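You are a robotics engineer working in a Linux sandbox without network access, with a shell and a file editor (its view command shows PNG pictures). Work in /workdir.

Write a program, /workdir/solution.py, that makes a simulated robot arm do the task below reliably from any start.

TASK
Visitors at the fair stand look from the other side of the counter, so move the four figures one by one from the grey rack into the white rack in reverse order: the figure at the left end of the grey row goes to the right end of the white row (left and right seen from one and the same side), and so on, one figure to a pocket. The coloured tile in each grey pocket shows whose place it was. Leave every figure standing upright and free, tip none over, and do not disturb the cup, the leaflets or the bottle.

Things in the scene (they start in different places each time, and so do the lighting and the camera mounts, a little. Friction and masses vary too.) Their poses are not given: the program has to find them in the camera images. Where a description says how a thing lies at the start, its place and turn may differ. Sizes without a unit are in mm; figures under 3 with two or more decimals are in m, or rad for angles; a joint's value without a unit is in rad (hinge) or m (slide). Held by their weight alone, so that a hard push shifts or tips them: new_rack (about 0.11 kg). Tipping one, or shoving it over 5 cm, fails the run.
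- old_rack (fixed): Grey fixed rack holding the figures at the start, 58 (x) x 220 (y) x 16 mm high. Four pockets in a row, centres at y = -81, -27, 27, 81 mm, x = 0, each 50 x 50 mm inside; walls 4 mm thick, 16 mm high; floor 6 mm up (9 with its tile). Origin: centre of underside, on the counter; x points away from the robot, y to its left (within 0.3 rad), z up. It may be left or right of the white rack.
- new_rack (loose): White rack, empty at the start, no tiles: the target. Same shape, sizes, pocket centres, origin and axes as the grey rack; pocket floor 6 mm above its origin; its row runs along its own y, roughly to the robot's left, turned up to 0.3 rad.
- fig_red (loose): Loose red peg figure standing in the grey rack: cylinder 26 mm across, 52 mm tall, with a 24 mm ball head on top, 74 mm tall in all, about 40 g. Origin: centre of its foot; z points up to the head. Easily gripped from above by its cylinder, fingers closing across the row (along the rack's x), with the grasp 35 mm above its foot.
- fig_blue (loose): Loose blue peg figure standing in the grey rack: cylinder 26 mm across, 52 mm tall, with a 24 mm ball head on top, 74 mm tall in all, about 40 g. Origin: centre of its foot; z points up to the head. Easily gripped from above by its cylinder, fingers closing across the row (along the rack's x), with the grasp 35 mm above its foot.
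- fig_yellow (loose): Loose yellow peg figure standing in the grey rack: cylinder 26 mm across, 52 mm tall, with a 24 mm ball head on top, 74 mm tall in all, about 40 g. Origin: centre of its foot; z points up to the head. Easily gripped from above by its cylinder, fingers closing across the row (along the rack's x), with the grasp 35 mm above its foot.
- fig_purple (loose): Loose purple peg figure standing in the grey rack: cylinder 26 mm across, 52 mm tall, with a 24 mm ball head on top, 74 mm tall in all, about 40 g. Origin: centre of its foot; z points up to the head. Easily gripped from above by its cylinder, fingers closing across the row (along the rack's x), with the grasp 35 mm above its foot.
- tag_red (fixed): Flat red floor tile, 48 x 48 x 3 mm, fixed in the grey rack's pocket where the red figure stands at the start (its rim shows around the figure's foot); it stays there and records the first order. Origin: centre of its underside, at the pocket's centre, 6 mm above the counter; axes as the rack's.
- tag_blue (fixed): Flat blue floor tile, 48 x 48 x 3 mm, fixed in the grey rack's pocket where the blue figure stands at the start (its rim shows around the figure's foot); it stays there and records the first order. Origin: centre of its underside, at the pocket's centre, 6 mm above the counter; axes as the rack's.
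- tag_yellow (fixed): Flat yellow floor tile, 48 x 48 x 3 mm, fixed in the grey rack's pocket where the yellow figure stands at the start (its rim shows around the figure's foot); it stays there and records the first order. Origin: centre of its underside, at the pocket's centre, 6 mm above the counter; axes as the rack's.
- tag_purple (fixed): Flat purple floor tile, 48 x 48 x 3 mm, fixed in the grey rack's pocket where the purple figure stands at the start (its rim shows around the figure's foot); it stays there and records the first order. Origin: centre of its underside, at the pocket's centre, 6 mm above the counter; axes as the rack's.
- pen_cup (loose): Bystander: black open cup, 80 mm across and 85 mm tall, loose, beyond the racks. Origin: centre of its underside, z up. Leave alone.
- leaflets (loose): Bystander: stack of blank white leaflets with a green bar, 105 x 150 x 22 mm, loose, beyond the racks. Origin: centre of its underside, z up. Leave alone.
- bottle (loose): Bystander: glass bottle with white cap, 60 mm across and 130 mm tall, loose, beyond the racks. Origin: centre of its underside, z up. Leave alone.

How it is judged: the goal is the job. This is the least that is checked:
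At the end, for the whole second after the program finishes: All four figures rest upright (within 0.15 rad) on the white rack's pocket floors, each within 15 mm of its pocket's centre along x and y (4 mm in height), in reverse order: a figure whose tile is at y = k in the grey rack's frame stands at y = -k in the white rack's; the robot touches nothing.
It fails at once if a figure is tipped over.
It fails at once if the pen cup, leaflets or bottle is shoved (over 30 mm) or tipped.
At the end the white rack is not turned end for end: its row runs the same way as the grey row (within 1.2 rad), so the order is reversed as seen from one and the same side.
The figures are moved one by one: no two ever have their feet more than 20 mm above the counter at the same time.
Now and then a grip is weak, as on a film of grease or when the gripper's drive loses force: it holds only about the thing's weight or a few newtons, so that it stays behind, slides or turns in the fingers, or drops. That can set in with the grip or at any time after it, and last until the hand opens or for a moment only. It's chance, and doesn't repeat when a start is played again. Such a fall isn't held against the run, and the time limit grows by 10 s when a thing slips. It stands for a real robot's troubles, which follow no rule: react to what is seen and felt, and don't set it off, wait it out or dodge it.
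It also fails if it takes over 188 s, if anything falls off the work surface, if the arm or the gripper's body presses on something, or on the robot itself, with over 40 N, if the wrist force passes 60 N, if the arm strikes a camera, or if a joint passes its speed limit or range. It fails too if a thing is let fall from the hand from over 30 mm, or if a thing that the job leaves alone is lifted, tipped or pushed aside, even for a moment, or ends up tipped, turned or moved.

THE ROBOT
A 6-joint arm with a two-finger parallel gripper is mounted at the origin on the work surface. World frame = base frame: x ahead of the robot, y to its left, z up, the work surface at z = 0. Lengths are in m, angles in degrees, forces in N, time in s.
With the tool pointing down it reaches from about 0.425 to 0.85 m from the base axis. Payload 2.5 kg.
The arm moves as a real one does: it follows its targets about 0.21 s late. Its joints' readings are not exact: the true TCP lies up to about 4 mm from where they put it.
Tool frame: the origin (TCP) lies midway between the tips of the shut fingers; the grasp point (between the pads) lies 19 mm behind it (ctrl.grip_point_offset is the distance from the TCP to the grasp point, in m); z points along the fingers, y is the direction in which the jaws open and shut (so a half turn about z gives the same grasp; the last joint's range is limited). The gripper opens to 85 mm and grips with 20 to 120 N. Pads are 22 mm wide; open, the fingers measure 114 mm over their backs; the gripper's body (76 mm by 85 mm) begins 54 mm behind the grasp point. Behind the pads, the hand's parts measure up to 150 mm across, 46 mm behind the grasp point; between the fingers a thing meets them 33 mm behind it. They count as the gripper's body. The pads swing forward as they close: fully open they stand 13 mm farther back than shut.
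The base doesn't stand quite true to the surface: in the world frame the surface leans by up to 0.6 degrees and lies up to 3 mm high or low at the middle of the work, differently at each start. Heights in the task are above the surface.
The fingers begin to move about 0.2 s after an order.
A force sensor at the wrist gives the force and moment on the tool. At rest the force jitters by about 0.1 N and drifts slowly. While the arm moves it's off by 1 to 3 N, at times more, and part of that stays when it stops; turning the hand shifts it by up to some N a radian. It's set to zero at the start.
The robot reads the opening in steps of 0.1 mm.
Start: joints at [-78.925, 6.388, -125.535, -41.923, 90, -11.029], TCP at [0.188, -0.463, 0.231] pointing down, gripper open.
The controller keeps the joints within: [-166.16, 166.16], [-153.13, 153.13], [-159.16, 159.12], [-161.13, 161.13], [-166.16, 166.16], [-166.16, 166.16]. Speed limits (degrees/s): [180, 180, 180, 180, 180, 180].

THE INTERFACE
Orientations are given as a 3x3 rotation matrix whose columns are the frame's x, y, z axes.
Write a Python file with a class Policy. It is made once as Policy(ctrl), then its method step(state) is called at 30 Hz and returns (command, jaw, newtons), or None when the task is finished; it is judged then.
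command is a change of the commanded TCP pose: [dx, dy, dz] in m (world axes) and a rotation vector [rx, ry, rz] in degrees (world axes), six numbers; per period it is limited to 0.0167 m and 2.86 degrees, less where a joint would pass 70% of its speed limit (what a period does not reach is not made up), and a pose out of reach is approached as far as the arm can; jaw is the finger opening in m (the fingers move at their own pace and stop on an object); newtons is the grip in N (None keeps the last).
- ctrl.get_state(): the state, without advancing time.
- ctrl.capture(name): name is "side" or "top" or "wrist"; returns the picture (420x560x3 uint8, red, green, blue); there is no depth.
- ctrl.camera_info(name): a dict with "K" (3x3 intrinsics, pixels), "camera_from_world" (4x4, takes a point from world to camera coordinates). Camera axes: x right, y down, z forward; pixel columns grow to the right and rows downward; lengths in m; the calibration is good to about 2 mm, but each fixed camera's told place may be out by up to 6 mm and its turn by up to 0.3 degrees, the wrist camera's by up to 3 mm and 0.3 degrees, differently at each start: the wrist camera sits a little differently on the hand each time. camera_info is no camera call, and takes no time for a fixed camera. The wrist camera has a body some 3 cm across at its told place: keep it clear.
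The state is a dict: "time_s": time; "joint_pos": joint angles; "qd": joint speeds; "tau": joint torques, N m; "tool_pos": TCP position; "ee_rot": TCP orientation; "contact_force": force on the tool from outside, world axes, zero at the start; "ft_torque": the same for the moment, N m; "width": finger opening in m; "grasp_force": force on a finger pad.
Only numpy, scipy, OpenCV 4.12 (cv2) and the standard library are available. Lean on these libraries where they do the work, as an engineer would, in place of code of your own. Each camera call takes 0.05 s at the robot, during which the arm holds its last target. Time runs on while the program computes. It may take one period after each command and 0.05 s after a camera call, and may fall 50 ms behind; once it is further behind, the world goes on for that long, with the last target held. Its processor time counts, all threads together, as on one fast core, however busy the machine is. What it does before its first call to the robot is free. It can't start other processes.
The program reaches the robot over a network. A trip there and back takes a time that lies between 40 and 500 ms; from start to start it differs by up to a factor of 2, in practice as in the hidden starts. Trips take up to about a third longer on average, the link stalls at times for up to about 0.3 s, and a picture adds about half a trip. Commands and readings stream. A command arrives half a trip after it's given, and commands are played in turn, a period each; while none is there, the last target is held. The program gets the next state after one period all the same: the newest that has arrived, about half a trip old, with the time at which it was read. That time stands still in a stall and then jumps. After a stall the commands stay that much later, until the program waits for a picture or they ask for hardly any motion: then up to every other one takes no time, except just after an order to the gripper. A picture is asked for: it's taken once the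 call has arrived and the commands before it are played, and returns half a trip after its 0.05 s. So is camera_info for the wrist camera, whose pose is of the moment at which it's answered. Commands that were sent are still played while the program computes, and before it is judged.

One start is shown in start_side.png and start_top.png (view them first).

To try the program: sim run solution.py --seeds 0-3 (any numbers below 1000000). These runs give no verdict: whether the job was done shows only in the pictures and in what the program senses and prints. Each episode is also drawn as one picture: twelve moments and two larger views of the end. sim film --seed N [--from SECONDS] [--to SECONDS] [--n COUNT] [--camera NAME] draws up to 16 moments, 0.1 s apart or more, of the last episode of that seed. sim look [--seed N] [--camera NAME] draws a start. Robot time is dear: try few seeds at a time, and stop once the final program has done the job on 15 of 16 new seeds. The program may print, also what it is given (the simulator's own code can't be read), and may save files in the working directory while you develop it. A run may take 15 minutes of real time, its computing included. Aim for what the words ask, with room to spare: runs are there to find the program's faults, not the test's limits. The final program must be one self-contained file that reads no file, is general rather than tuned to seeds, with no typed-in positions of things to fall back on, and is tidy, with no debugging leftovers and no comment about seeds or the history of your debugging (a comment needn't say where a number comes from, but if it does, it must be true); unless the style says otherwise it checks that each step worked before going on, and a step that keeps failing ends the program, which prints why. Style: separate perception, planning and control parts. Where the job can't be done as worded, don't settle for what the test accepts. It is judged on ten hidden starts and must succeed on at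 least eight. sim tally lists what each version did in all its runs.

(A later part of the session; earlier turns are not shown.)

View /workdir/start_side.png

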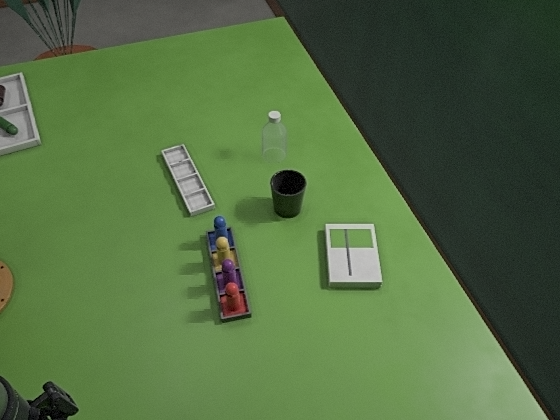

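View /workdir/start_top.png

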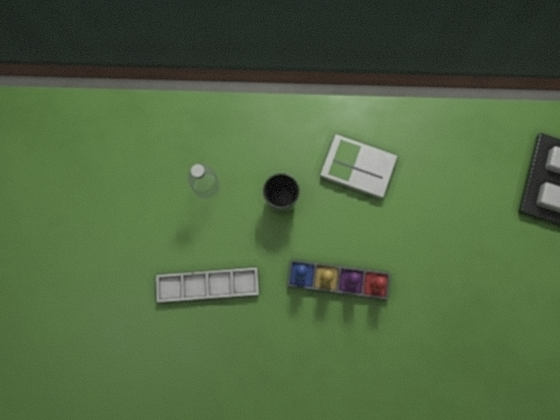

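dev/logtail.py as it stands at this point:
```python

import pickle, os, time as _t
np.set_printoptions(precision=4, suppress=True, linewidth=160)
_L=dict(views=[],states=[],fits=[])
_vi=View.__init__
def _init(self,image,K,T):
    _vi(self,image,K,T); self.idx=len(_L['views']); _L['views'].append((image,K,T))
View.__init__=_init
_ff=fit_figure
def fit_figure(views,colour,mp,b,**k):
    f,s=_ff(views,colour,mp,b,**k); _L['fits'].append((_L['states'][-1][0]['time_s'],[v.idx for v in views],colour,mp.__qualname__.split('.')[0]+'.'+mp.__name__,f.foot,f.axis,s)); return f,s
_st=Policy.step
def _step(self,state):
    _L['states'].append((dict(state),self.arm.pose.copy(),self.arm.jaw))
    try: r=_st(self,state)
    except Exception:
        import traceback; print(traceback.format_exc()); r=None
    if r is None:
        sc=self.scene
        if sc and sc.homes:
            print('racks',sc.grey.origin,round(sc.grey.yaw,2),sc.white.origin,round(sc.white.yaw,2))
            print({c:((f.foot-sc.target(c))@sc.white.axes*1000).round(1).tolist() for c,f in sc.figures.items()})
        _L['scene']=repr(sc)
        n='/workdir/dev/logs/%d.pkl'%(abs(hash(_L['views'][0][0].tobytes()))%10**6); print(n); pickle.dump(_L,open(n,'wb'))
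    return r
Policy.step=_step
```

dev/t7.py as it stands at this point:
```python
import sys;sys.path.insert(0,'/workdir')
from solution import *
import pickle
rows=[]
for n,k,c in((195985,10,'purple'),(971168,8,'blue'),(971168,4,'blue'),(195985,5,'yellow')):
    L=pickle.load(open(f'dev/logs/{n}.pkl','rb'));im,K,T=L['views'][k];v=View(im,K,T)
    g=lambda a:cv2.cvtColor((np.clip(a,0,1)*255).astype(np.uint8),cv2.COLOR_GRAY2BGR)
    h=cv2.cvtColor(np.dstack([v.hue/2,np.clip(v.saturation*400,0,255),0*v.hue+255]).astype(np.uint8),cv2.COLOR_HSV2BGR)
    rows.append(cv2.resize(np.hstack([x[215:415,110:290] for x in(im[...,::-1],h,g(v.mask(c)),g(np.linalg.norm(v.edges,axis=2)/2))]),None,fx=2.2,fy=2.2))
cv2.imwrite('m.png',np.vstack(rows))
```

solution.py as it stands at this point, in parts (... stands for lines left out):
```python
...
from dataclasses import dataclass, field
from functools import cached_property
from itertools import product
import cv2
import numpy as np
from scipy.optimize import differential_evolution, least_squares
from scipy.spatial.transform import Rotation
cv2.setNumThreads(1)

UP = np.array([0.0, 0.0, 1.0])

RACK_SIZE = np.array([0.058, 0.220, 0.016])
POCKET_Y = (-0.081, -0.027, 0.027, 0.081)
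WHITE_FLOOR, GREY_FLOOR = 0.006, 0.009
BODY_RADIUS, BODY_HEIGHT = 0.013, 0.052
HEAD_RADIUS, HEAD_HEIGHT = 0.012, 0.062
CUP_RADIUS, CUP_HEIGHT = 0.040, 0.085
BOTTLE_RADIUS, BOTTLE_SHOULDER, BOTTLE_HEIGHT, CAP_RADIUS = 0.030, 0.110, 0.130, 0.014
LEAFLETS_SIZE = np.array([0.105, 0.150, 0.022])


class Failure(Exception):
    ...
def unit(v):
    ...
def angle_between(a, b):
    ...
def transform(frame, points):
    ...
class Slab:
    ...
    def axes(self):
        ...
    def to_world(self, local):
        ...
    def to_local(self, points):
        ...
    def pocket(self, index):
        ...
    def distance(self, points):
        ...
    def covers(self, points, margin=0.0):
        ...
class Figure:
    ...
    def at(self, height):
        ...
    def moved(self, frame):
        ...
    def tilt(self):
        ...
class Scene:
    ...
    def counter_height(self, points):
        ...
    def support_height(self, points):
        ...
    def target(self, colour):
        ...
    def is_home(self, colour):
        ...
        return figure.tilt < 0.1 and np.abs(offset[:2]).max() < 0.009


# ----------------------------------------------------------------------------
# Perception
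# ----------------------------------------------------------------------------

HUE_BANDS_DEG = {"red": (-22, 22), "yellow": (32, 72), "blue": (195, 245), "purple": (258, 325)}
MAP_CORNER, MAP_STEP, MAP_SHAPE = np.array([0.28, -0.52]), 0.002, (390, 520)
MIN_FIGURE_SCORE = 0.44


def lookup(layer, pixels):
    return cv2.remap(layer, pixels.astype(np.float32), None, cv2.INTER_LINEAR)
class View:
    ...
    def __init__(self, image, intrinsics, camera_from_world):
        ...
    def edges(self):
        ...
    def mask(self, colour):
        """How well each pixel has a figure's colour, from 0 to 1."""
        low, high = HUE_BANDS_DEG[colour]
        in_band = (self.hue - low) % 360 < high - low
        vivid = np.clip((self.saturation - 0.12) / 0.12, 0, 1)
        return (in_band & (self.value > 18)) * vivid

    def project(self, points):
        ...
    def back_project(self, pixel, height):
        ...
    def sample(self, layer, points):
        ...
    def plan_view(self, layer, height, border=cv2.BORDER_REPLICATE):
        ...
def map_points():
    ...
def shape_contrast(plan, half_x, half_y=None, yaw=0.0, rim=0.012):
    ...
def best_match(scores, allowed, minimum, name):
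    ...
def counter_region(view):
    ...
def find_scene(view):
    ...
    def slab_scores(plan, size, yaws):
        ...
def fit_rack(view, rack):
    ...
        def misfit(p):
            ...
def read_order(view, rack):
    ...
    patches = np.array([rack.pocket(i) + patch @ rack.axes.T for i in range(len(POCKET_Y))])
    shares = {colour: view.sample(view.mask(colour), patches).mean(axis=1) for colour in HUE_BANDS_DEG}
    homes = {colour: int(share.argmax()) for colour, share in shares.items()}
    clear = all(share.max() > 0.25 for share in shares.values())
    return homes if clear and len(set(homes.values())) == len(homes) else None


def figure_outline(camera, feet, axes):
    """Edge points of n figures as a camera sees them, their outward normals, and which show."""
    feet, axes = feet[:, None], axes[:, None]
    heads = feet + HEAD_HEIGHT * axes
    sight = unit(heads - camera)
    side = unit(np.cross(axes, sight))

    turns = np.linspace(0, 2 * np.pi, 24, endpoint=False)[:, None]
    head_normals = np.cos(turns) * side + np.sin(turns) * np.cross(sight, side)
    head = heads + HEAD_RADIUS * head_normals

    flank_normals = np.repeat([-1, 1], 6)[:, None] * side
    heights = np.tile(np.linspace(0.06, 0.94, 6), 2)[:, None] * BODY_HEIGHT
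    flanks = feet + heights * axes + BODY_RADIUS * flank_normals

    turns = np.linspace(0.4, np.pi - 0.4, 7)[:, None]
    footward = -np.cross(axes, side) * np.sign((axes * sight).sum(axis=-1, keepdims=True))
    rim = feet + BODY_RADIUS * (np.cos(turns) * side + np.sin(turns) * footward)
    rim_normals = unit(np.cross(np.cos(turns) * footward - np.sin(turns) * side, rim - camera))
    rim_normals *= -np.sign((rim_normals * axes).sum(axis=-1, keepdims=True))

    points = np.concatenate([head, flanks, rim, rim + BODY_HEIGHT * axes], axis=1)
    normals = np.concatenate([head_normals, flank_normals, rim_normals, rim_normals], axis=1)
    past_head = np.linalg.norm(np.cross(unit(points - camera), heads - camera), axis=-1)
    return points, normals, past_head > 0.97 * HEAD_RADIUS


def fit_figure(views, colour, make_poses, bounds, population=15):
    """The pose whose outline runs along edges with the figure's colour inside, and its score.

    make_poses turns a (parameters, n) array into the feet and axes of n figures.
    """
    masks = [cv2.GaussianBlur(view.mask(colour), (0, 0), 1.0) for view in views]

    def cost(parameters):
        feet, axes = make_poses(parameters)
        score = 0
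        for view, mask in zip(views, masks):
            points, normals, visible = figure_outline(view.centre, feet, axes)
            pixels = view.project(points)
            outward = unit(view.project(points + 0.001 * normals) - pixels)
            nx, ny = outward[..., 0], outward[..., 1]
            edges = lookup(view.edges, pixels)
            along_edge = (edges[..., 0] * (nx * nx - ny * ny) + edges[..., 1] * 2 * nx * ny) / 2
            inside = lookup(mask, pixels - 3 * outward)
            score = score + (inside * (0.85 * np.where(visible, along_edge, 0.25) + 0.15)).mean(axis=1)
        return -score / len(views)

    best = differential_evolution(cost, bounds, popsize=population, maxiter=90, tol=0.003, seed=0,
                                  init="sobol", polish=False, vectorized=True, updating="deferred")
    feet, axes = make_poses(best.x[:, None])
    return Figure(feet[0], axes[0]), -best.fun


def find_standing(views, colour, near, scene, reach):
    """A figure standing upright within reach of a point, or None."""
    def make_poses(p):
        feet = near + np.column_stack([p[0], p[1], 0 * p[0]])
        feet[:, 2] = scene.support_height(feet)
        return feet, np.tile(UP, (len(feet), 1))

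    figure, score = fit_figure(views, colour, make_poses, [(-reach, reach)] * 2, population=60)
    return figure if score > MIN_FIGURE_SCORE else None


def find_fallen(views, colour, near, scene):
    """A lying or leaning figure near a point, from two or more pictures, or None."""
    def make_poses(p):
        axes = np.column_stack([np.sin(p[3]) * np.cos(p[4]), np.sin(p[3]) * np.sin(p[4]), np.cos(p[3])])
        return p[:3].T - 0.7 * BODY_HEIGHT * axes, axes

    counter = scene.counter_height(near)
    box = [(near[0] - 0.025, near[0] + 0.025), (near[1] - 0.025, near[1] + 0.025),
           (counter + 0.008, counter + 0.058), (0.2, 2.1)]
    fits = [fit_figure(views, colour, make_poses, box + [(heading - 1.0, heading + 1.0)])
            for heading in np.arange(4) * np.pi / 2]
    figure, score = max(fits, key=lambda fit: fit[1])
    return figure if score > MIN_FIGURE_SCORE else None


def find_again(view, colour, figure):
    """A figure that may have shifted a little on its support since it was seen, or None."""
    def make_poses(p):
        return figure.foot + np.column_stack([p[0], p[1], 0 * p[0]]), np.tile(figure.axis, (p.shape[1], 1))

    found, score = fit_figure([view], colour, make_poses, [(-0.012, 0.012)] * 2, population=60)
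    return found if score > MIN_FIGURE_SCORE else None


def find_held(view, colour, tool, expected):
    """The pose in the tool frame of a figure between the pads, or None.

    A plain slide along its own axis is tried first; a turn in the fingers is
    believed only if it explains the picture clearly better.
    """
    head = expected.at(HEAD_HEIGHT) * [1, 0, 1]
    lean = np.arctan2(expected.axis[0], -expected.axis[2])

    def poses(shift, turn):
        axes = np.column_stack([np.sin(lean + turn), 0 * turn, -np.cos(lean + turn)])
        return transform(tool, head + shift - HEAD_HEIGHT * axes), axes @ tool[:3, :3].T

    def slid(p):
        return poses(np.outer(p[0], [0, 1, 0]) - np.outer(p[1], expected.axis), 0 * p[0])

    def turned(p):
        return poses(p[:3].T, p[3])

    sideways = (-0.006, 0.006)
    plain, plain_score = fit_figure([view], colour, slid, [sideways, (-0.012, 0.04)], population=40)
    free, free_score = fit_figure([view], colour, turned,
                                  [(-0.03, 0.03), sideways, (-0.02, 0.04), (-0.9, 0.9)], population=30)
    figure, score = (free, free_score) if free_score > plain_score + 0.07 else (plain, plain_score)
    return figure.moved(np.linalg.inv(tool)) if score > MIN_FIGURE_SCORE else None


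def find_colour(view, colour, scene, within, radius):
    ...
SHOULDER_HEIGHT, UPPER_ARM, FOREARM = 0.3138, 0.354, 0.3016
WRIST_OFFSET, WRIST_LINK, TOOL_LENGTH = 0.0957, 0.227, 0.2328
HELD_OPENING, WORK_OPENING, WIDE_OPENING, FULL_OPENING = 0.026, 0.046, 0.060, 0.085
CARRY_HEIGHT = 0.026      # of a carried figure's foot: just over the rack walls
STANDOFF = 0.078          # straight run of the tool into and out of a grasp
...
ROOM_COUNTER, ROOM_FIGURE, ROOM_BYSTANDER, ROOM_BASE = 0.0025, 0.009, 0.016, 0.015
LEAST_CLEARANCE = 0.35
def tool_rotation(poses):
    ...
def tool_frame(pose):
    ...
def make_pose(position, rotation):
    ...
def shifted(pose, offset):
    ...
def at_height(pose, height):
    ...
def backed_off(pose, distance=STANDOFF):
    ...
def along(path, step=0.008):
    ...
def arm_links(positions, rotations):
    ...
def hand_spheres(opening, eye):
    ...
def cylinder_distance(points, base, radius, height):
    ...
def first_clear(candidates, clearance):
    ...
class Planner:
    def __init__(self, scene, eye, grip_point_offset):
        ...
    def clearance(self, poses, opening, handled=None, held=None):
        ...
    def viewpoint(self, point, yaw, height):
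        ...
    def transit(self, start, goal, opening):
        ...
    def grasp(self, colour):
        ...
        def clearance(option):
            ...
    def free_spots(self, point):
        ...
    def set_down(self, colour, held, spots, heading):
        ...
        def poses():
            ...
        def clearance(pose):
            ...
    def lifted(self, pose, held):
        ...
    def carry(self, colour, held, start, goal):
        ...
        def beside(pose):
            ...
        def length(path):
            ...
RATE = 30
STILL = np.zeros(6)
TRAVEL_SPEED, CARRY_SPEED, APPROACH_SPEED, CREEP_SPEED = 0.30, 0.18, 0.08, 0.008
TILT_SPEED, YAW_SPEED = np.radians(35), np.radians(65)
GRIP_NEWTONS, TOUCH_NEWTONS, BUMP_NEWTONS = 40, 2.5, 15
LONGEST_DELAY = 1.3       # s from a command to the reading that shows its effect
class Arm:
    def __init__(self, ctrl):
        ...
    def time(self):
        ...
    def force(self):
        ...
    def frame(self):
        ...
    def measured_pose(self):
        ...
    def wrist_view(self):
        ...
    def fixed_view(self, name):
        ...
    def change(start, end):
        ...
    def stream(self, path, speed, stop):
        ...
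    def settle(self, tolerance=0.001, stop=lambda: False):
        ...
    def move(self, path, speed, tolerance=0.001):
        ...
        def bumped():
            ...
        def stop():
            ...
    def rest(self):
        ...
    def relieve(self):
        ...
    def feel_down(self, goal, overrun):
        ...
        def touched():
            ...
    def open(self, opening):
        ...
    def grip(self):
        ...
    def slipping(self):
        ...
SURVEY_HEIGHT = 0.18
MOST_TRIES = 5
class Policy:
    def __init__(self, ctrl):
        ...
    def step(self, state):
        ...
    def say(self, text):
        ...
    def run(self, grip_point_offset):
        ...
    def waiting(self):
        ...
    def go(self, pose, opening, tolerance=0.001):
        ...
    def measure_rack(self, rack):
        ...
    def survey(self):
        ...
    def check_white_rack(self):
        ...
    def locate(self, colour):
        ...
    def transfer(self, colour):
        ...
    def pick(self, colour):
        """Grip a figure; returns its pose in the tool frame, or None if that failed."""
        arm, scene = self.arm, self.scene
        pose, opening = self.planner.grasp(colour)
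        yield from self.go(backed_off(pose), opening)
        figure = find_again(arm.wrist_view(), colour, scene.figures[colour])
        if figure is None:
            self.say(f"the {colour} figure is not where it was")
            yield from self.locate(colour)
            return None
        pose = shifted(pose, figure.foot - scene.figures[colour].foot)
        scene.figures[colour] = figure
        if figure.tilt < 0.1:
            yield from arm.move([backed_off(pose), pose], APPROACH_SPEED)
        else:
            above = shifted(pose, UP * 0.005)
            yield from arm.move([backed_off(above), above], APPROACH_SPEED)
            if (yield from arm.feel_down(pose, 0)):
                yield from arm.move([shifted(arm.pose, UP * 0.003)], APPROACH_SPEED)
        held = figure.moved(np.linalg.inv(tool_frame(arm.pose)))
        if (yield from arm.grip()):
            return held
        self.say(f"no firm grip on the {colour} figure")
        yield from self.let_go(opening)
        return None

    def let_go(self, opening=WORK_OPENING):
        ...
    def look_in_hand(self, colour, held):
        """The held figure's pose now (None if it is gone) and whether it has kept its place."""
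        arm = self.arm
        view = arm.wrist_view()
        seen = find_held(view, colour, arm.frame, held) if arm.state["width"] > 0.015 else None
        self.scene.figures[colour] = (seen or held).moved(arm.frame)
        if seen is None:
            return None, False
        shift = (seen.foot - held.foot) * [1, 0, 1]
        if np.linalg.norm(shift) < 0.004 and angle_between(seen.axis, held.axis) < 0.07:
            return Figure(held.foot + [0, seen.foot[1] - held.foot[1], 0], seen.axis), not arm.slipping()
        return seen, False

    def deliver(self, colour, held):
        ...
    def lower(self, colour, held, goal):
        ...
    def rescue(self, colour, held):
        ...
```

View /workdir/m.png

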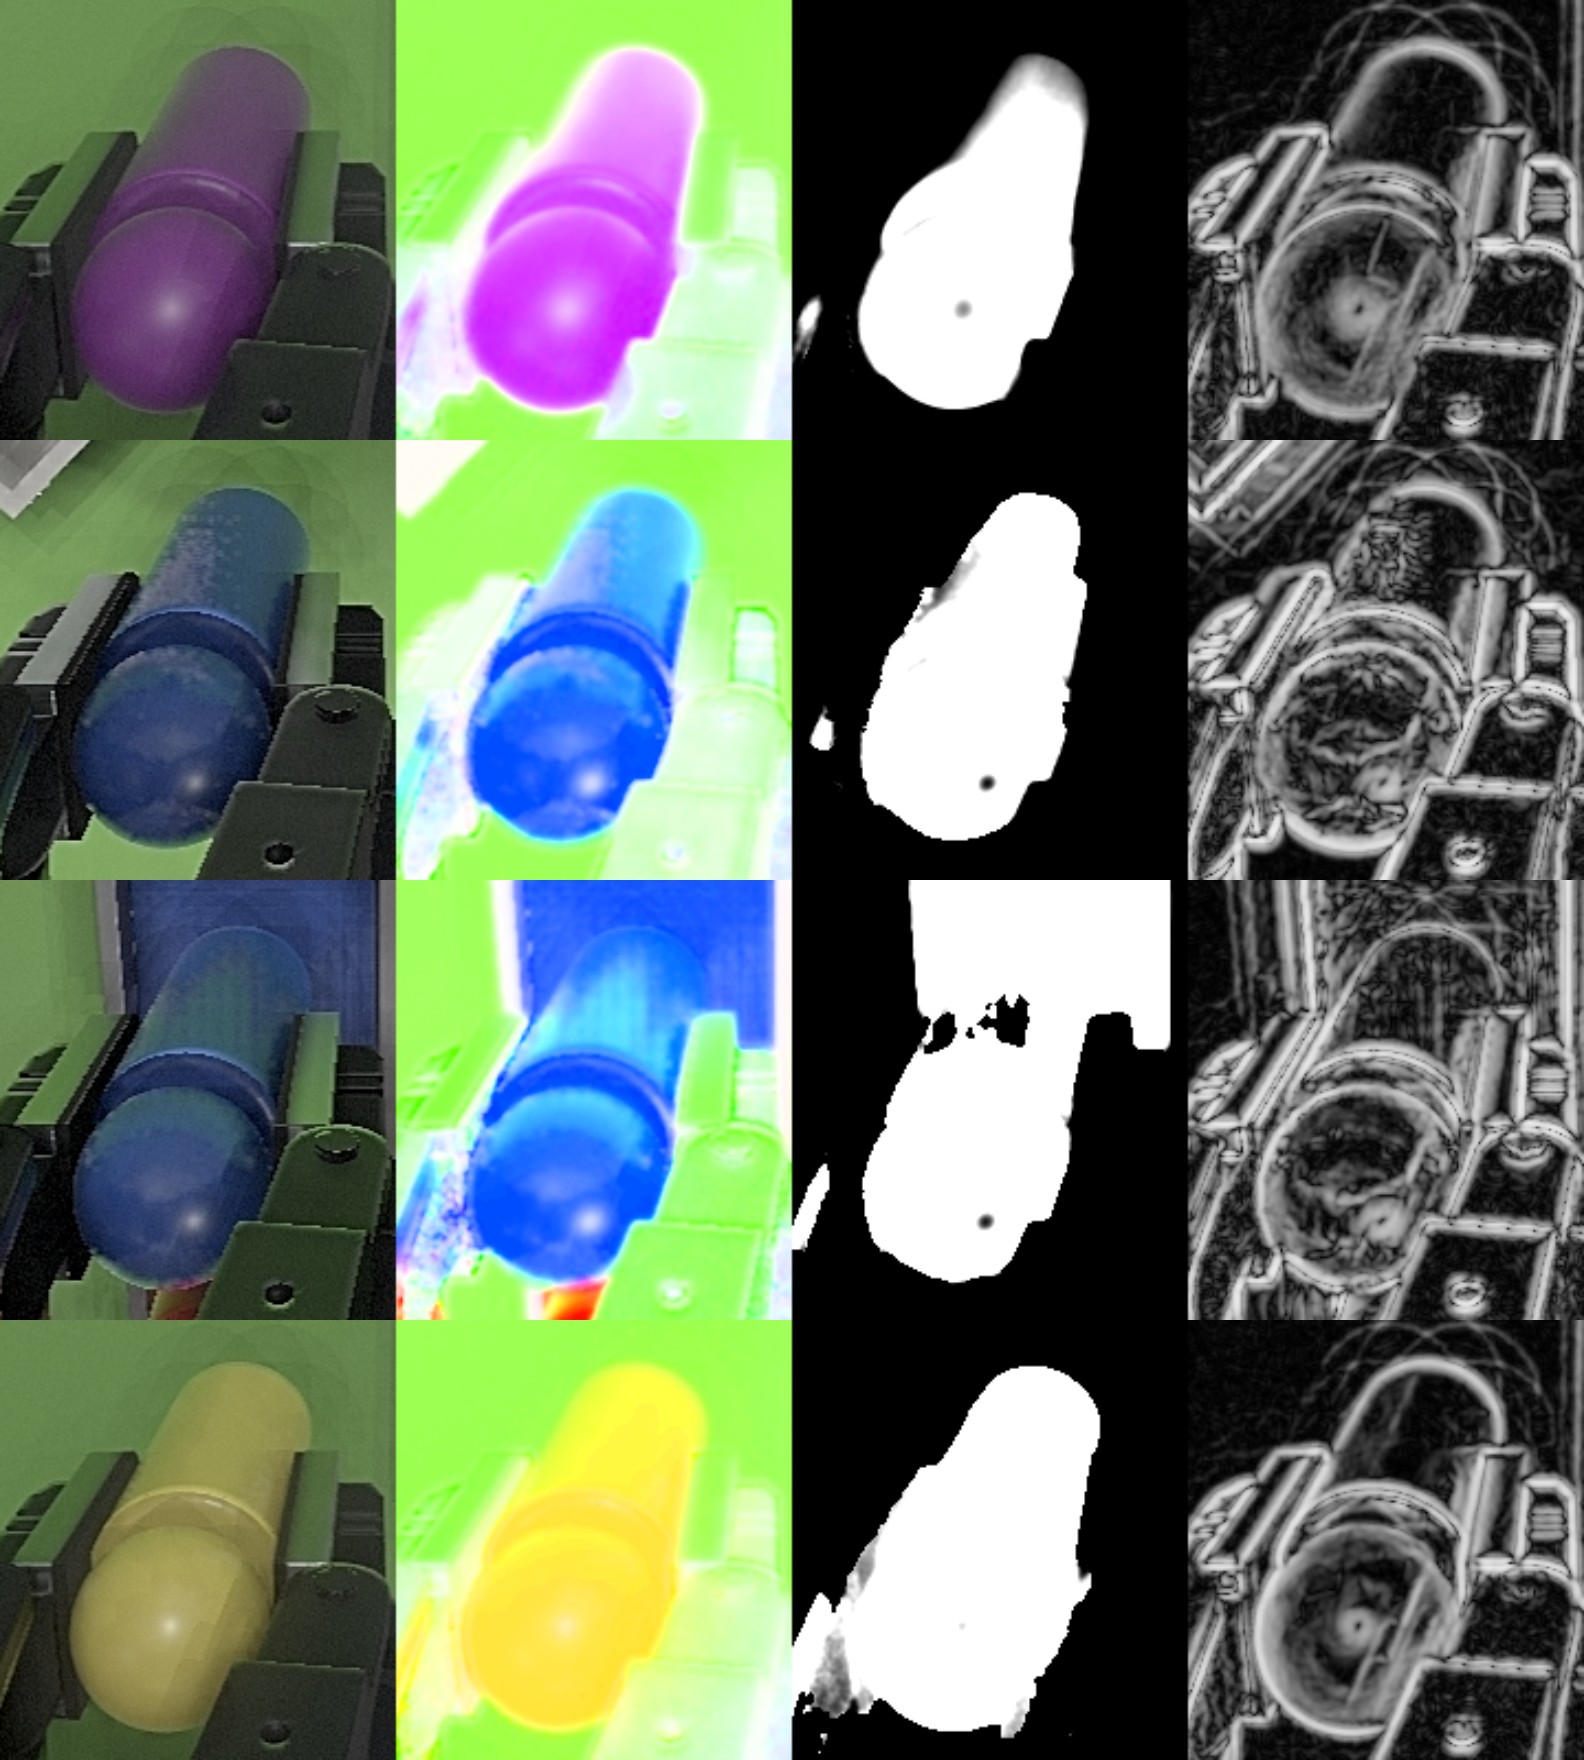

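```bash
cd /workdir; python3 - <<'E'
s=open('solution.py').read()
s=s.replace('''{"red": (-22, 22), "yellow": (32, 72), "blue": (195, 245), "purple": (258, 325)}''','''{"red": (-22, 28), "yellow": (34, 72), "blue": (170, 248), "purple": (258, 330)}''')
s=s.replace("np.clip((self.saturation - 0.12) / 0.12, 0, 1)","np.clip((self.saturation - 0.10) / 0.10, 0, 1)")
s=s.replace('''    rim = feet + BODY_RADIUS''','''    rim = feet + BEVEL * axes + BODY_RADIUS''').replace("rim + BODY_HEIGHT * axes]","rim + (BODY_HEIGHT - 2 * BEVEL) * axes]")
s=s.replace("BODY_RADIUS, BODY_HEIGHT = 0.013, 0.052","BODY_RADIUS, BODY_HEIGHT, BEVEL = 0.013, 0.052, 0.001")
s=s.replace('''    past_head = np.linalg.norm(np.cross(unit(points - camera), heads - camera), axis=-1)
    return points, normals, past_head > 0.97 * HEAD_RADIUS
''','''    past_head = np.linalg.norm(np.cross(unit(points - camera), heads - camera), axis=-1)
    outermost = np.concatenate([(head_normals * axes).sum(axis=-1) > 0, np.ones((len(feet), 19), bool),
                                np.zeros((len(feet), 7), bool)], axis=1)
    return points, normals, past_head > 0.97 * HEAD_RADIUS, outermost
''')
s=s.replace('''    """Edge points of n figures as a camera sees them, their outward normals, and which show."""''','''    """Edge points of n figures as a camera sees them.

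    Returns the points, their outward normals, which of them the head does not
    hide, and which have the background beyond them.
    """''')
a=s.index('def fit_figure'); b=s.index('    best = differential_evolution')
s=s[:a]+'''def fit_figure(views, colour, scene, make_poses, bounds, population=15):
    """The pose whose outline runs along edges and encloses the figure's colour, and its score.

    make_poses turns a (parameters, n) array into the feet and axes of n figures.
    """
    layers = []
    for view in views:
        mask = view.mask(colour)
        beyond = np.where(tile_pixels(view, colour, scene), 0.5, 1 - mask).astype(np.float32)
        layers.append((view, cv2.GaussianBlur(mask, (0, 0), 2), cv2.GaussianBlur(beyond, (0, 0), 2)))

    def cost(parameters):
        feet, axes = make_poses(parameters)
        score = 0
        for view, own_colour, beyond in layers:
            points, normals, visible, outermost = figure_outline(view.centre, feet, axes)
            pixels = view.project(points)
            millimetre = view.project(points + 0.001 * normals) - pixels
            nx, ny = np.moveaxis(unit(millimetre), -1, 0)
            edges = lookup(view.edges, pixels)
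            on_edge = (edges[..., 0] * (nx * nx - ny * ny) + edges[..., 1] * 2 * nx * ny) / 2
            inside = lookup(own_colour, pixels - 7 * millimetre)
            outside = (lookup(beyond, pixels + 3 * millimetre) * outermost).sum(axis=1) / outermost.sum(axis=1)
            score = score + 0.85 * (inside * np.where(visible, on_edge, 0.25)).mean(axis=1)
            score = score + 0.15 * inside.mean(axis=1) * outside
        return -score / len(views)

'''+s[b:]
s=s.replace('def fit_figure','''def tile_pixels(view, colour, scene):
    """The part of a picture in which a figure's own tile lies."""
    corners = np.array([[-1, -1, 0], [-1, 1, 0], [1, 1, 0], [1, -1, 0]]) * 0.028
    corners = scene.grey.pocket(scene.homes[colour]) + corners @ scene.grey.axes.T
    outline = view.project(corners).clip(-5000, 5000).round().astype(np.int32)
    return cv2.fillConvexPoly(np.zeros(view.hue.shape, np.uint8), outline, 1) > 0


def fit_figure''')
s=s.replace("fit_figure(views, colour, make_poses, [(-r","fit_figure(views, colour, scene, make_poses, [(-r")
s=s.replace("def find_again(view, colour, figure)","def find_again(view, colour, figure, scene)").replace("fit_figure([view], colour, ","fit_figure([view], colour, scene, ")
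s=s.replace("find_again(arm.wrist_view(), colour, scene.figures[colour])","find_again(arm.wrist_view(), colour, scene.figures[colour], scene)")
s=s.replace("def find_held(view, colour, tool, expected)","def find_held(view, colour, tool, expected, scene)").replace("find_held(view, colour, arm.frame, held)","find_held(view, colour, arm.frame, held, self.scene)")
a=s.index('def find_fallen'); b=s.index('def find_again')
s=s[:a]+'''def find_fallen(views, colour, near, scene):
    """A figure lying on the counter or propped on something, from two or more pictures, or None."""
    counter = scene.counter_height(near)

    def propped(p):
        x, y, heading, height, tilt = p
        axes = np.column_stack([np.sin(tilt) * np.cos(heading), np.sin(tilt) * np.sin(heading), np.cos(tilt)])
        return np.column_stack([x, y, counter + height]) - 0.7 * BODY_HEIGHT * axes, axes

    def lying(p):
        return propped([*p, np.full_like(p[0], BODY_RADIUS), np.full_like(p[0], np.pi / 2)])

    def best_fit(make_poses, more_bounds):
        place = [(near[0] - 0.025, near[0] + 0.025), (near[1] - 0.025, near[1] + 0.025)]
        fits = [fit_figure(views, colour, scene, make_poses, [*place, (heading - 1, heading + 1), *more_bounds], 25)
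                for heading in np.arange(4) * np.pi / 2]
        return max(fits, key=lambda fit: fit[1])

    figure, score = best_fit(lying, [])
    others = [other for name, other in scene.figures.items() if name != colour]
    if (score < MIN_FIGURE_SCORE or any(np.linalg.norm(other.at(0.03) - near) < 0.06 for other in others)
            or any(slab.covers(near, 0.04) for slab in (scene.grey, scene.white, scene.leaflets))):
        leaning, leaning_score = best_fit(propped, [(0.015, 0.058), (0.2, 2.0)])
        if leaning_score > score + 0.03:
            figure, score = leaning, leaning_score
    return figure if score > MIN_FIGURE_SCORE else None


'''+s[b:]
open('solution.py','w').write(s)
t=open('dev/logtail.py').read()
t=t.replace("def fit_figure(views,colour,mp,b,**k):","def fit_figure(views,colour,sc,mp,b,*a,**k):").replace("_ff(views,colour,mp,b,**k)","_ff(views,colour,sc,mp,b,*a,**k)")
open('dev/logtail.py','w').write(t)
E
cat > dev/t8.py <<'E'
import sys;sys.path.insert(0,'/workdir')
import solution
from solution import *
from numpy import array
import pickle,time
np.set_printoptions(precision=3,suppress=True,linewidth=170)
ff=solution.fit_figure; last=[]
def w(*a,**k):
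    r=ff(*a,**k); last.append(r); return r
solution.fit_figure=w
for n in sys.argv[1:]:
    L=pickle.load(open(f'dev/logs/{n}.pkl','rb')); sc=eval(L['scene']); done=set()
    for t,vs,c,name,f,ax,s in L['fits']:
        key=(tuple(vs),c,name.split('.')[0])
        if key in done: continue
        done.add(key); V=[View(*L['views'][k]) for k in vs]; last.clear(); t0=time.process_time()
        if 'held' in name:
            st=min(L['states'],key=lambda x:abs(x[0]['time_s']-t-.3))[0]
            if 'M' not in L:
                t2=[x for x in L['fits'] if 'again' in x[3]][0]; s2=[x[0] for x in L['states'] if x[0]['time_s']==t2[0]][0]
                F=np.eye(4);F[:3,:3]=s2['ee_rot'];F[:3,3]=s2['tool_pos']; L['M']=L['views'][t2[1][0]][2]@F
            tool=np.linalg.inv(L['views'][vs[0]][2])@L['M']
            find_held(V[0],c,tool,Figure(np.array([0,0,.0233]),-UP),sc)
            print(n,vs,c,'held',*[(r.moved(np.linalg.inv(tool)).foot*1000,round(r.moved(np.linalg.inv(tool)).axis[0],3),round(s,2)) for r,s in last])
        elif 'fallen' in name:
            near=find_colour(V[1],c,sc,f,.2); r=find_fallen(V,c,near,sc); print(n,vs,c,'fallen',near,r,[round(float(s),2) for _,s in last],round(time.process_time()-t0,2))
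        else:
            find_standing(V,c,f+.003,sc,.014); print(n,vs,c,'stand',(last[0][0].foot-f)*1000,round(s,2),round(last[0][1],2))
E
python3 dev/t8.py 195985 971168 | sed 's/np.float64//g;s/array//g'
```

```text
195985 [2] red stand [ 0.148  0.839 -0.042] 0.5 0.49
195985 [2] yellow stand [-0.004  0.001 -0.042] 0.58 0.5
195985 [2] blue stand [ 0.102  0.152 -0.042] 0.53 0.49
195985 [2] purple stand [ 1.563  2.843 -0.042] 0.58 0.52
195985 [3] yellow stand [ 0.091  0.135 -0.042] 0.65 0.61
195985 [4] yellow held (([-0.   , -1.44 , 24.561]), (0.0), (0.56)) (([ 0.559, -1.452, 24.763]), (-0.013), (0.58))
195985 [5] yellow held (([-0.   , -1.367, 24.162]), (0.0), (0.6)) (([ 0.579, -1.357, 24.494]), (-0.018), (0.62))
195985 [6] yellow held (([ 0.   , -1.436, 24.175]), (0.0), (0.58)) (([ 0.797, -1.341, 24.195]), (-0.017), (0.61))
195985 [7] yellow stand [ 0.002  0.074 -0.02 ] 0.6 0.63
195985 [8] purple stand [ 0.028  0.076 -0.042] 0.61 0.58
195985 [9] purple held (([ 0.   , -1.111, 24.439]), (0.0), (0.59)) (([ 1.114, -0.943, 23.764]), (-0.013), (0.61))
195985 [10] purple held (([ 0.   , -1.063, 24.287]), (0.0), (0.62)) (([ 0.087, -1.112, 24.53 ]), (-0.004), (0.62))
195985 [11] purple stand [-0.262 -0.323 -0.021] 0.25 0.31
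195985 [12, 13] purple stand [-8.547 13.292 -0.115] 0.18 0.24
195985 [12, 13] purple fallen [ 0.45  -0.168  0.025] Figure(foot=([ 0.464, -0.199,  0.017]), axis=([-0.448,  0.894,  0.   ])) [0.33, 0.46, 0.38, 0.4, 0.27, 0.46, 0.45, 0.44] 1.86
195985 [15, 16] purple stand [-5.031 -3.922  0.016] 0.18 0.22
195985 [15, 16] purple fallen [ 0.45  -0.168  0.025] Figure(foot=([ 0.464, -0.199,  0.017]), axis=([-0.449,  0.893,  0.   ])) [0.33, 0.46, 0.37, 0.39, 0.35, 0.46, 0.44, 0.44] 1.88
195985 [17, 18] purple stand [-6.618 12.152 -0.109] 0.17 0.23
195985 [17, 18] purple fallen [ 0.45  -0.168  0.025] Figure(foot=([ 0.464, -0.199,  0.017]), axis=([-0.453,  0.891,  0.   ])) [0.33, 0.46, 0.38, 0.39, 0.35, 0.46, 0.4, 0.44] 1.86
971168 [2] red stand [0.653 2.388 0.014] 0.58 0.53
971168 [2] yellow stand [0.025 0.056 0.014] 0.6 0.56
971168 [2] blue stand [-0.022  0.019  0.014] 0.63 0.56
971168 [2] purple stand [-0.082  0.185  0.014] 0.57 0.57
971168 [3] blue stand [-0.017  0.451  0.014] 0.54 0.57
971168 [4] blue held (([ 0.   , -1.132, 24.096]), (0.0), (0.6)) (([ 0.355, -1.102, 24.341]), (-0.01), (0.61))
971168 [5] blue stand [-0.254  0.537  0.014] 0.53 0.55
971168 [6] blue stand [-0.101  0.252  0.014] 0.53 0.55
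971168 [7] blue held (([ 0.   , -1.154, 25.096]), (0.0), (0.61)) (([ 0.366, -1.097, 24.75 ]), (-0.004), (0.61))
971168 [8] blue held (([-0.   , -0.952, 24.547]), (0.0), (0.66)) (([-0.637, -1.196, 25.778]), (-0.001), (0.67))
971168 [9] blue stand [-0.052  0.322 -0.061] 0.5 0.72
971168 [11] blue stand [ 0.123  0.365 -0.065] 0.51 0.73
971168 [12] blue held (([-0.   , -0.947, 24.46 ]), (0.0), (0.66)) (([-0.9  , -1.455, 26.313]), (-0.009), (0.68))
971168 [13] blue stand [0.065 0.274 0.217] 0.51 0.73
971168 [15] blue stand [0.027 0.269 0.217] 0.51 0.73
971168 [16] blue held (([ 0.   , -0.94 , 24.358]), (-0.0), (0.65)) (([-0.836, -1.435, 26.164]), (-0.011), (0.68))
971168 [17] blue stand [0.153 0.242 0.071] 0.52 0.72
971168 [19] blue stand [0.012 0.299 0.072] 0.51 0.73
971168 [20] blue held (([ 0.   , -0.933, 24.005]), (0.0), (0.65)) (([-0.689, -1.414, 25.948]), (-0.008), (0.68))
971168 [21] blue stand [-0.005  0.284  0.063] 0.51 0.71
```

```bash
cd /workdir; cat > dev/t9.py <<'E'
import sys;sys.path.insert(0,'/workdir')
from solution import *
from numpy import array
import pickle
L=pickle.load(open(f'dev/logs/195985.pkl','rb')); sc=eval(L['scene'])
V=[View(*L['views'][k]) for k in (12,13)]
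near=find_colour(V[1],'purple',sc,np.array([.45,-.17,0]),.2); f=find_fallen(V,'purple',near,sc); print(f)
o=[]
for k,v in zip((12,13),V):
    c=v.project(f.at(.037)).round().astype(int); im=cv2.resize(L['views'][k][0][c[1]-70:c[1]+70,c[0]-70:c[0]+70,::-1],None,fx=6,fy=6,interpolation=cv2.INTER_CUBIC)
    p,n,vis,out=figure_outline(v.centre,f.foot[None],f.axis[None])
    for q,r,s in zip(v.project(p[0]),v.project(p[0]+.002*n[0]),vis[0]):
        a=tuple(((q-c+70.5)*6).astype(int)); cv2.circle(im,a,3,(255,255,255) if s else (0,0,255),-1); cv2.line(im,a,tuple(((r-c+70.5)*6).astype(int)),(255,255,0))
    o.append(im)
cv2.imwrite('m.png',np.hstack(o))
E
python3 dev/t9.py
```

View /workdir/m.png

```text
Figure(foot=array([ 0.46369937, -0.19916966,  0.01741289]), axis=array([-4.48048267e-01,  8.94009368e-01,  6.12323400e-17]))
```

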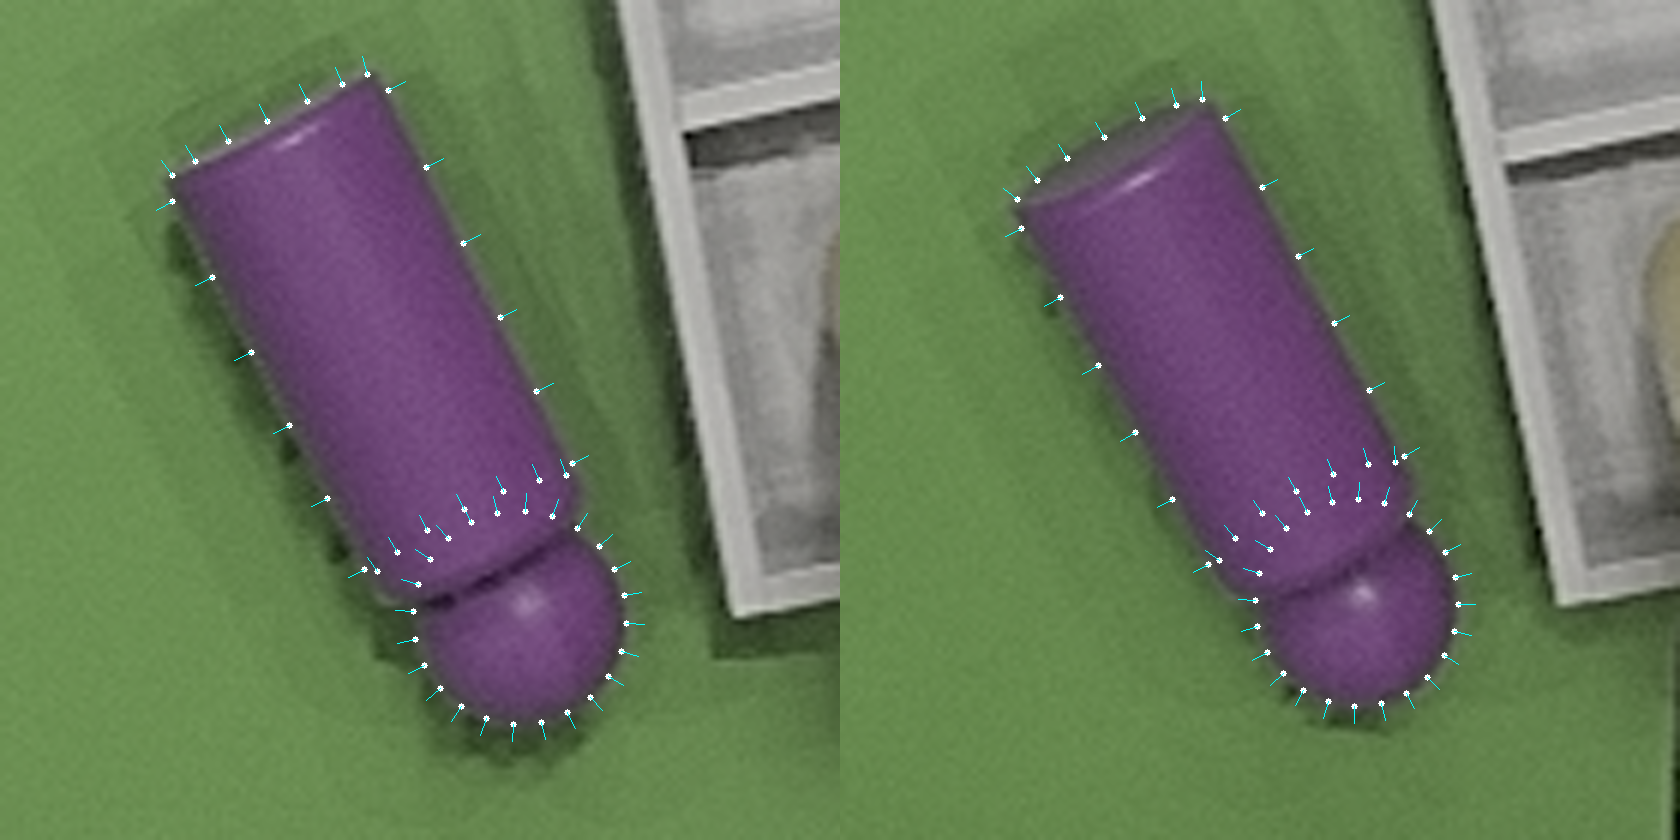

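```bash
cd /workdir; python3 - <<'E'
s=open('solution.py').read()
a=s.index('def figure_outline'); b=s.index('def tile_pixels')
s=s[:a]+'''def figure_outline(camera, feet, axes):
    """Edge points of n figures as a camera sees them.

    Returns the points, their outward normals, which of them the figure itself
    does not hide, and which have the background beyond them.
    """
    feet, axes = feet[:, None], axes[:, None]
    heads, shoulders = feet + HEAD_HEIGHT * axes, feet + (BODY_HEIGHT - BEVEL) * axes
    sight = unit(heads - camera)
    side = unit(np.cross(axes, sight))
    facing = np.cross(axes, side)
    from_below = (axes * sight).sum(axis=-1, keepdims=True)

    turns = np.linspace(0, 2 * np.pi, 24, endpoint=False)[:, None]
    head_normals = np.cos(turns) * side + np.sin(turns) * np.cross(sight, side)
    head = heads + HEAD_RADIUS * head_normals
    above_body = ((head - shoulders) * axes).sum(axis=-1, keepdims=True)
    crossing = head - sight * above_body / np.maximum(from_below, 1e-3)
    behind_body = (above_body[..., 0] < 0.002) & (from_below[..., 0] > -0.3)
    behind_body |= np.linalg.norm(crossing - shoulders, axis=-1) < BODY_RADIUS

    flank_normals = np.repeat([-1, 1], 6)[:, None] * side
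    heights = np.tile(np.linspace(0.06, 0.94, 6), 2)[:, None] * BODY_HEIGHT
    flanks = feet + heights * axes + BODY_RADIUS * flank_normals

    def half_rim(centres, bulge, outward):
        turns = np.linspace(0.4, np.pi - 0.4, 7)[:, None]
        rim = centres + BODY_RADIUS * (np.cos(turns) * side + np.sin(turns) * bulge)
        normals = unit(np.cross(np.cos(turns) * bulge - np.sin(turns) * side, rim - camera))
        return rim, normals * np.sign((normals * outward).sum(axis=-1, keepdims=True))

    foot, foot_normals = half_rim(feet + BEVEL * axes, np.where(from_below > 0, -facing, facing), -axes)
    shoulder, shoulder_normals = half_rim(shoulders, facing, np.where(from_below > -0.5, axes, -axes))

    body = np.concatenate([flanks, foot, shoulder], axis=1)
    behind_head = np.linalg.norm(np.cross(unit(body - camera), heads - camera), axis=-1) < HEAD_RADIUS
    behind_head &= from_below[..., 0] < -0.3
    outermost = np.concatenate([(head_normals * axes).sum(axis=-1) > 0, np.ones(flanks.shape[:2], bool),
                                np.ones(foot.shape[:2], bool), np.zeros(shoulder.shape[:2], bool)], axis=1)
    return (np.concatenate([head, body], axis=1),
            np.concatenate([head_normals, flank_normals, foot_normals, shoulder_normals], axis=1),
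            ~np.concatenate([behind_body, behind_head], axis=1), outermost)


'''+s[b:]
s=s.replace("np.where(visible, on_edge, 0.25)","np.where(visible, on_edge, 0.35)")
open('solution.py','w').write(s)
E
python3 dev/t8.py 195985 971168 | sed 's/np.float64//g;s/array//g' | head -32; cat solution.py dev/logtail.py > dev/logged.py; sim run dev/logged.py --seeds 16,26,20
```

```text
195985 [2] red stand [ 0.152  0.862 -0.042] 0.5 0.49
195985 [2] yellow stand [ 0.072 -0.033 -0.042] 0.58 0.5
195985 [2] blue stand [ 0.1    0.141 -0.042] 0.53 0.49
195985 [2] purple stand [ 1.563  2.843 -0.042] 0.58 0.52
195985 [3] yellow stand [ 0.091  0.156 -0.042] 0.65 0.61
195985 [4] yellow held (([ 0.   , -1.453, 24.563]), (0.0), (0.56)) (([ 0.71 , -1.39 , 24.445]), (-0.014), (0.58))
195985 [5] yellow held (([-0.   , -1.367, 24.162]), (0.0), (0.6)) (([ 0.408, -1.472, 24.861]), (-0.02), (0.62))
195985 [6] yellow held (([ 0.   , -1.44 , 24.177]), (0.0), (0.58)) (([ 0.838, -1.335, 24.176]), (-0.017), (0.61))
195985 [7] yellow stand [-0.06   0.003 -0.02 ] 0.6 0.63
195985 [8] purple stand [ 0.028  0.076 -0.042] 0.61 0.58
195985 [9] purple held (([ 0.   , -1.152, 24.273]), (0.0), (0.59)) (([ 1.18 , -0.934, 23.566]), (-0.013), (0.61))
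195985 [10] purple held (([ 0.   , -1.051, 24.341]), (0.0), (0.61)) (([ 0.163, -1.081, 24.407]), (-0.004), (0.62))
195985 [11] purple stand [ 0.006 -1.113 -0.015] 0.25 0.33
195985 [12, 13] purple stand [-8.494 13.351 -0.116] 0.18 0.24
195985 [12, 13] purple fallen [ 0.45  -0.168  0.025] Figure(foot=([ 0.464, -0.199,  0.017]), axis=([-0.447,  0.894,  0.   ])) [0.38, 0.62, 0.53, 0.44, 0.39, 0.63, 0.52, 0.44] 1.97
195985 [15, 16] purple stand [-5.758 -4.149  0.019] 0.18 0.24
195985 [15, 16] purple fallen [ 0.45  -0.168  0.025] Figure(foot=([ 0.463, -0.2  ,  0.023]), axis=([-0.433,  0.896, -0.102])) [0.38, 0.6, 0.51, 0.43, 0.4, 0.63, 0.52, 0.44] 1.87
195985 [17, 18] purple stand [-6.76  12.033 -0.108] 0.17 0.23
195985 [17, 18] purple fallen [ 0.45  -0.168  0.025] Figure(foot=([ 0.463, -0.2  ,  0.024]), axis=([-0.442,  0.89 , -0.116])) [0.37, 0.59, 0.51, 0.43, 0.4, 0.62, 0.39, 0.45] 2.03
971168 [2] red stand [0.653 2.388 0.014] 0.58 0.53
971168 [2] yellow stand [0.063 0.047 0.014] 0.6 0.56
971168 [2] blue stand [0.073 0.008 0.014] 0.63 0.55
971168 [2] purple stand [-0.082  0.185  0.014] 0.57 0.57
971168 [3] blue stand [-0.017  0.451  0.014] 0.54 0.57
971168 [4] blue held (([ 0.   , -1.141, 24.119]), (0.0), (0.6)) (([ 0.313, -1.13 , 24.42 ]), (-0.009), (0.61))
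971168 [5] blue stand [-0.24   0.506  0.014] 0.53 0.55
971168 [6] blue stand [-0.101  0.252  0.014] 0.53 0.55
971168 [7] blue held (([ 0.   , -1.151, 25.135]), (0.0), (0.61)) (([ 0.127, -1.149, 25.494]), (-0.01), (0.61))
971168 [8] blue held (([ 0.   , -0.949, 24.529]), (0.0), (0.66)) (([-0.606, -1.167, 25.63 ]), (-0.001), (0.67))
971168 [9] blue stand [-0.052  0.322 -0.061] 0.5 0.72
971168 [11] blue stand [ 0.123  0.365 -0.065] 0.51 0.73
971168 [12] blue held (([-0.   , -0.932, 24.41 ]), (0.0), (0.66)) (([-1.018, -1.465, 26.364]), (-0.007), (0.68))
seed 16: ran (87.3 s, 3.79 s of it while the program computed)
  peaks (forces smoothed over 0.04 s; joint_speed as a share of its limit): {'wrist_N': 16.29, 'joint_speed': 0.29}
  printed:
       7.9 s  grey row, right to left: yellow, purple, blue, red
      25.8 s  the yellow figure stands in its pocket
      43.9 s  the purple figure stands in its pocket
      63.1 s  the blue figure stands in its pocket
      83.0 s  the red figure stands in its pocket
      85.6 s  done: all four figures stand in the white rack in reverse order
    racks [0.5114 0.2234 0.0012] -0.09 [ 0.4069 -0.2577  0.0054] 0.21
    {'red': [-0.8, -0.4, 0.0], 'yellow': [0.0, -1.5, 0.0], 'blue': [-0.6, -1.4, 0.0], 'purple': [-0.4, -1.3, 0.0]}
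    /workdir/dev/logs/115715.pkl
seed 26: ran (79.23 s, 3.93 s of it while the program computed)
  peaks (forces smoothed over 0.04 s; joint_speed as a share of its limit): {'wrist_N': 9.52, 'joint_speed': 0.38}
  printed:
       8.3 s  grey row, right to left: blue, red, purple, yellow
      24.7 s  the blue figure stands in its pocket
      41.2 s  the red figure stands in its pocket
      56.9 s  the purple figure stands in its pocket
      73.2 s  the yellow figure stands in its pocket
      77.6 s  done: all four figures stand in the white rack in reverse order
    racks [ 0.4305 -0.0732 -0.0019] 0.13 [ 0.6185  0.1493 -0.0031] -0.2
    {'red': [1.3, -0.1, 0.0], 'yellow': [5.1, 3.5, 0.0], 'blue': [3.2, -0.2, 0.0], 'purple': [1.5, 0.3, 0.0]}
    /workdir/dev/logs/390848.pkl
seed 20: ran (87.35 s, 3.93 s of it while the program computed)
  peaks (forces smoothed over 0.04 s; joint_speed as a share of its limit): {'wrist_N': 13.88, 'joint_speed': 0.48}
  printed:
       7.9 s  grey row, right to left: yellow, red, blue, purple
      25.5 s  the yellow figure stands in its pocket
      43.9 s  the red figure stands in its pocket
      62.8 s  the blue figure stands in its pocket
      82.8 s  the purple figure stands in its pocket
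      85.7 s  done: all four figures stand in the white rack in reverse order
    racks [ 0.5877  0.2532 -0.0025] 0.02 [ 0.4241 -0.2592  0.0019] 0.3
    {'red': [-0.1, -1.1, 0.0], 'yellow': [0.6, -1.8, 0.0], 'blue': [-0.3, -1.3, 0.0], 'purple': [-0.7, -0.7, 0.0]}
    /workdir/dev/logs/511151.pkl
seed 16 drawn, picture: /workdir/pics/film_7_16.png
seed 20 drawn, picture: /workdir/pics/film_7_20.png
seed 26 drawn, picture: /workdir/pics/film_7_26.png
3 run
```

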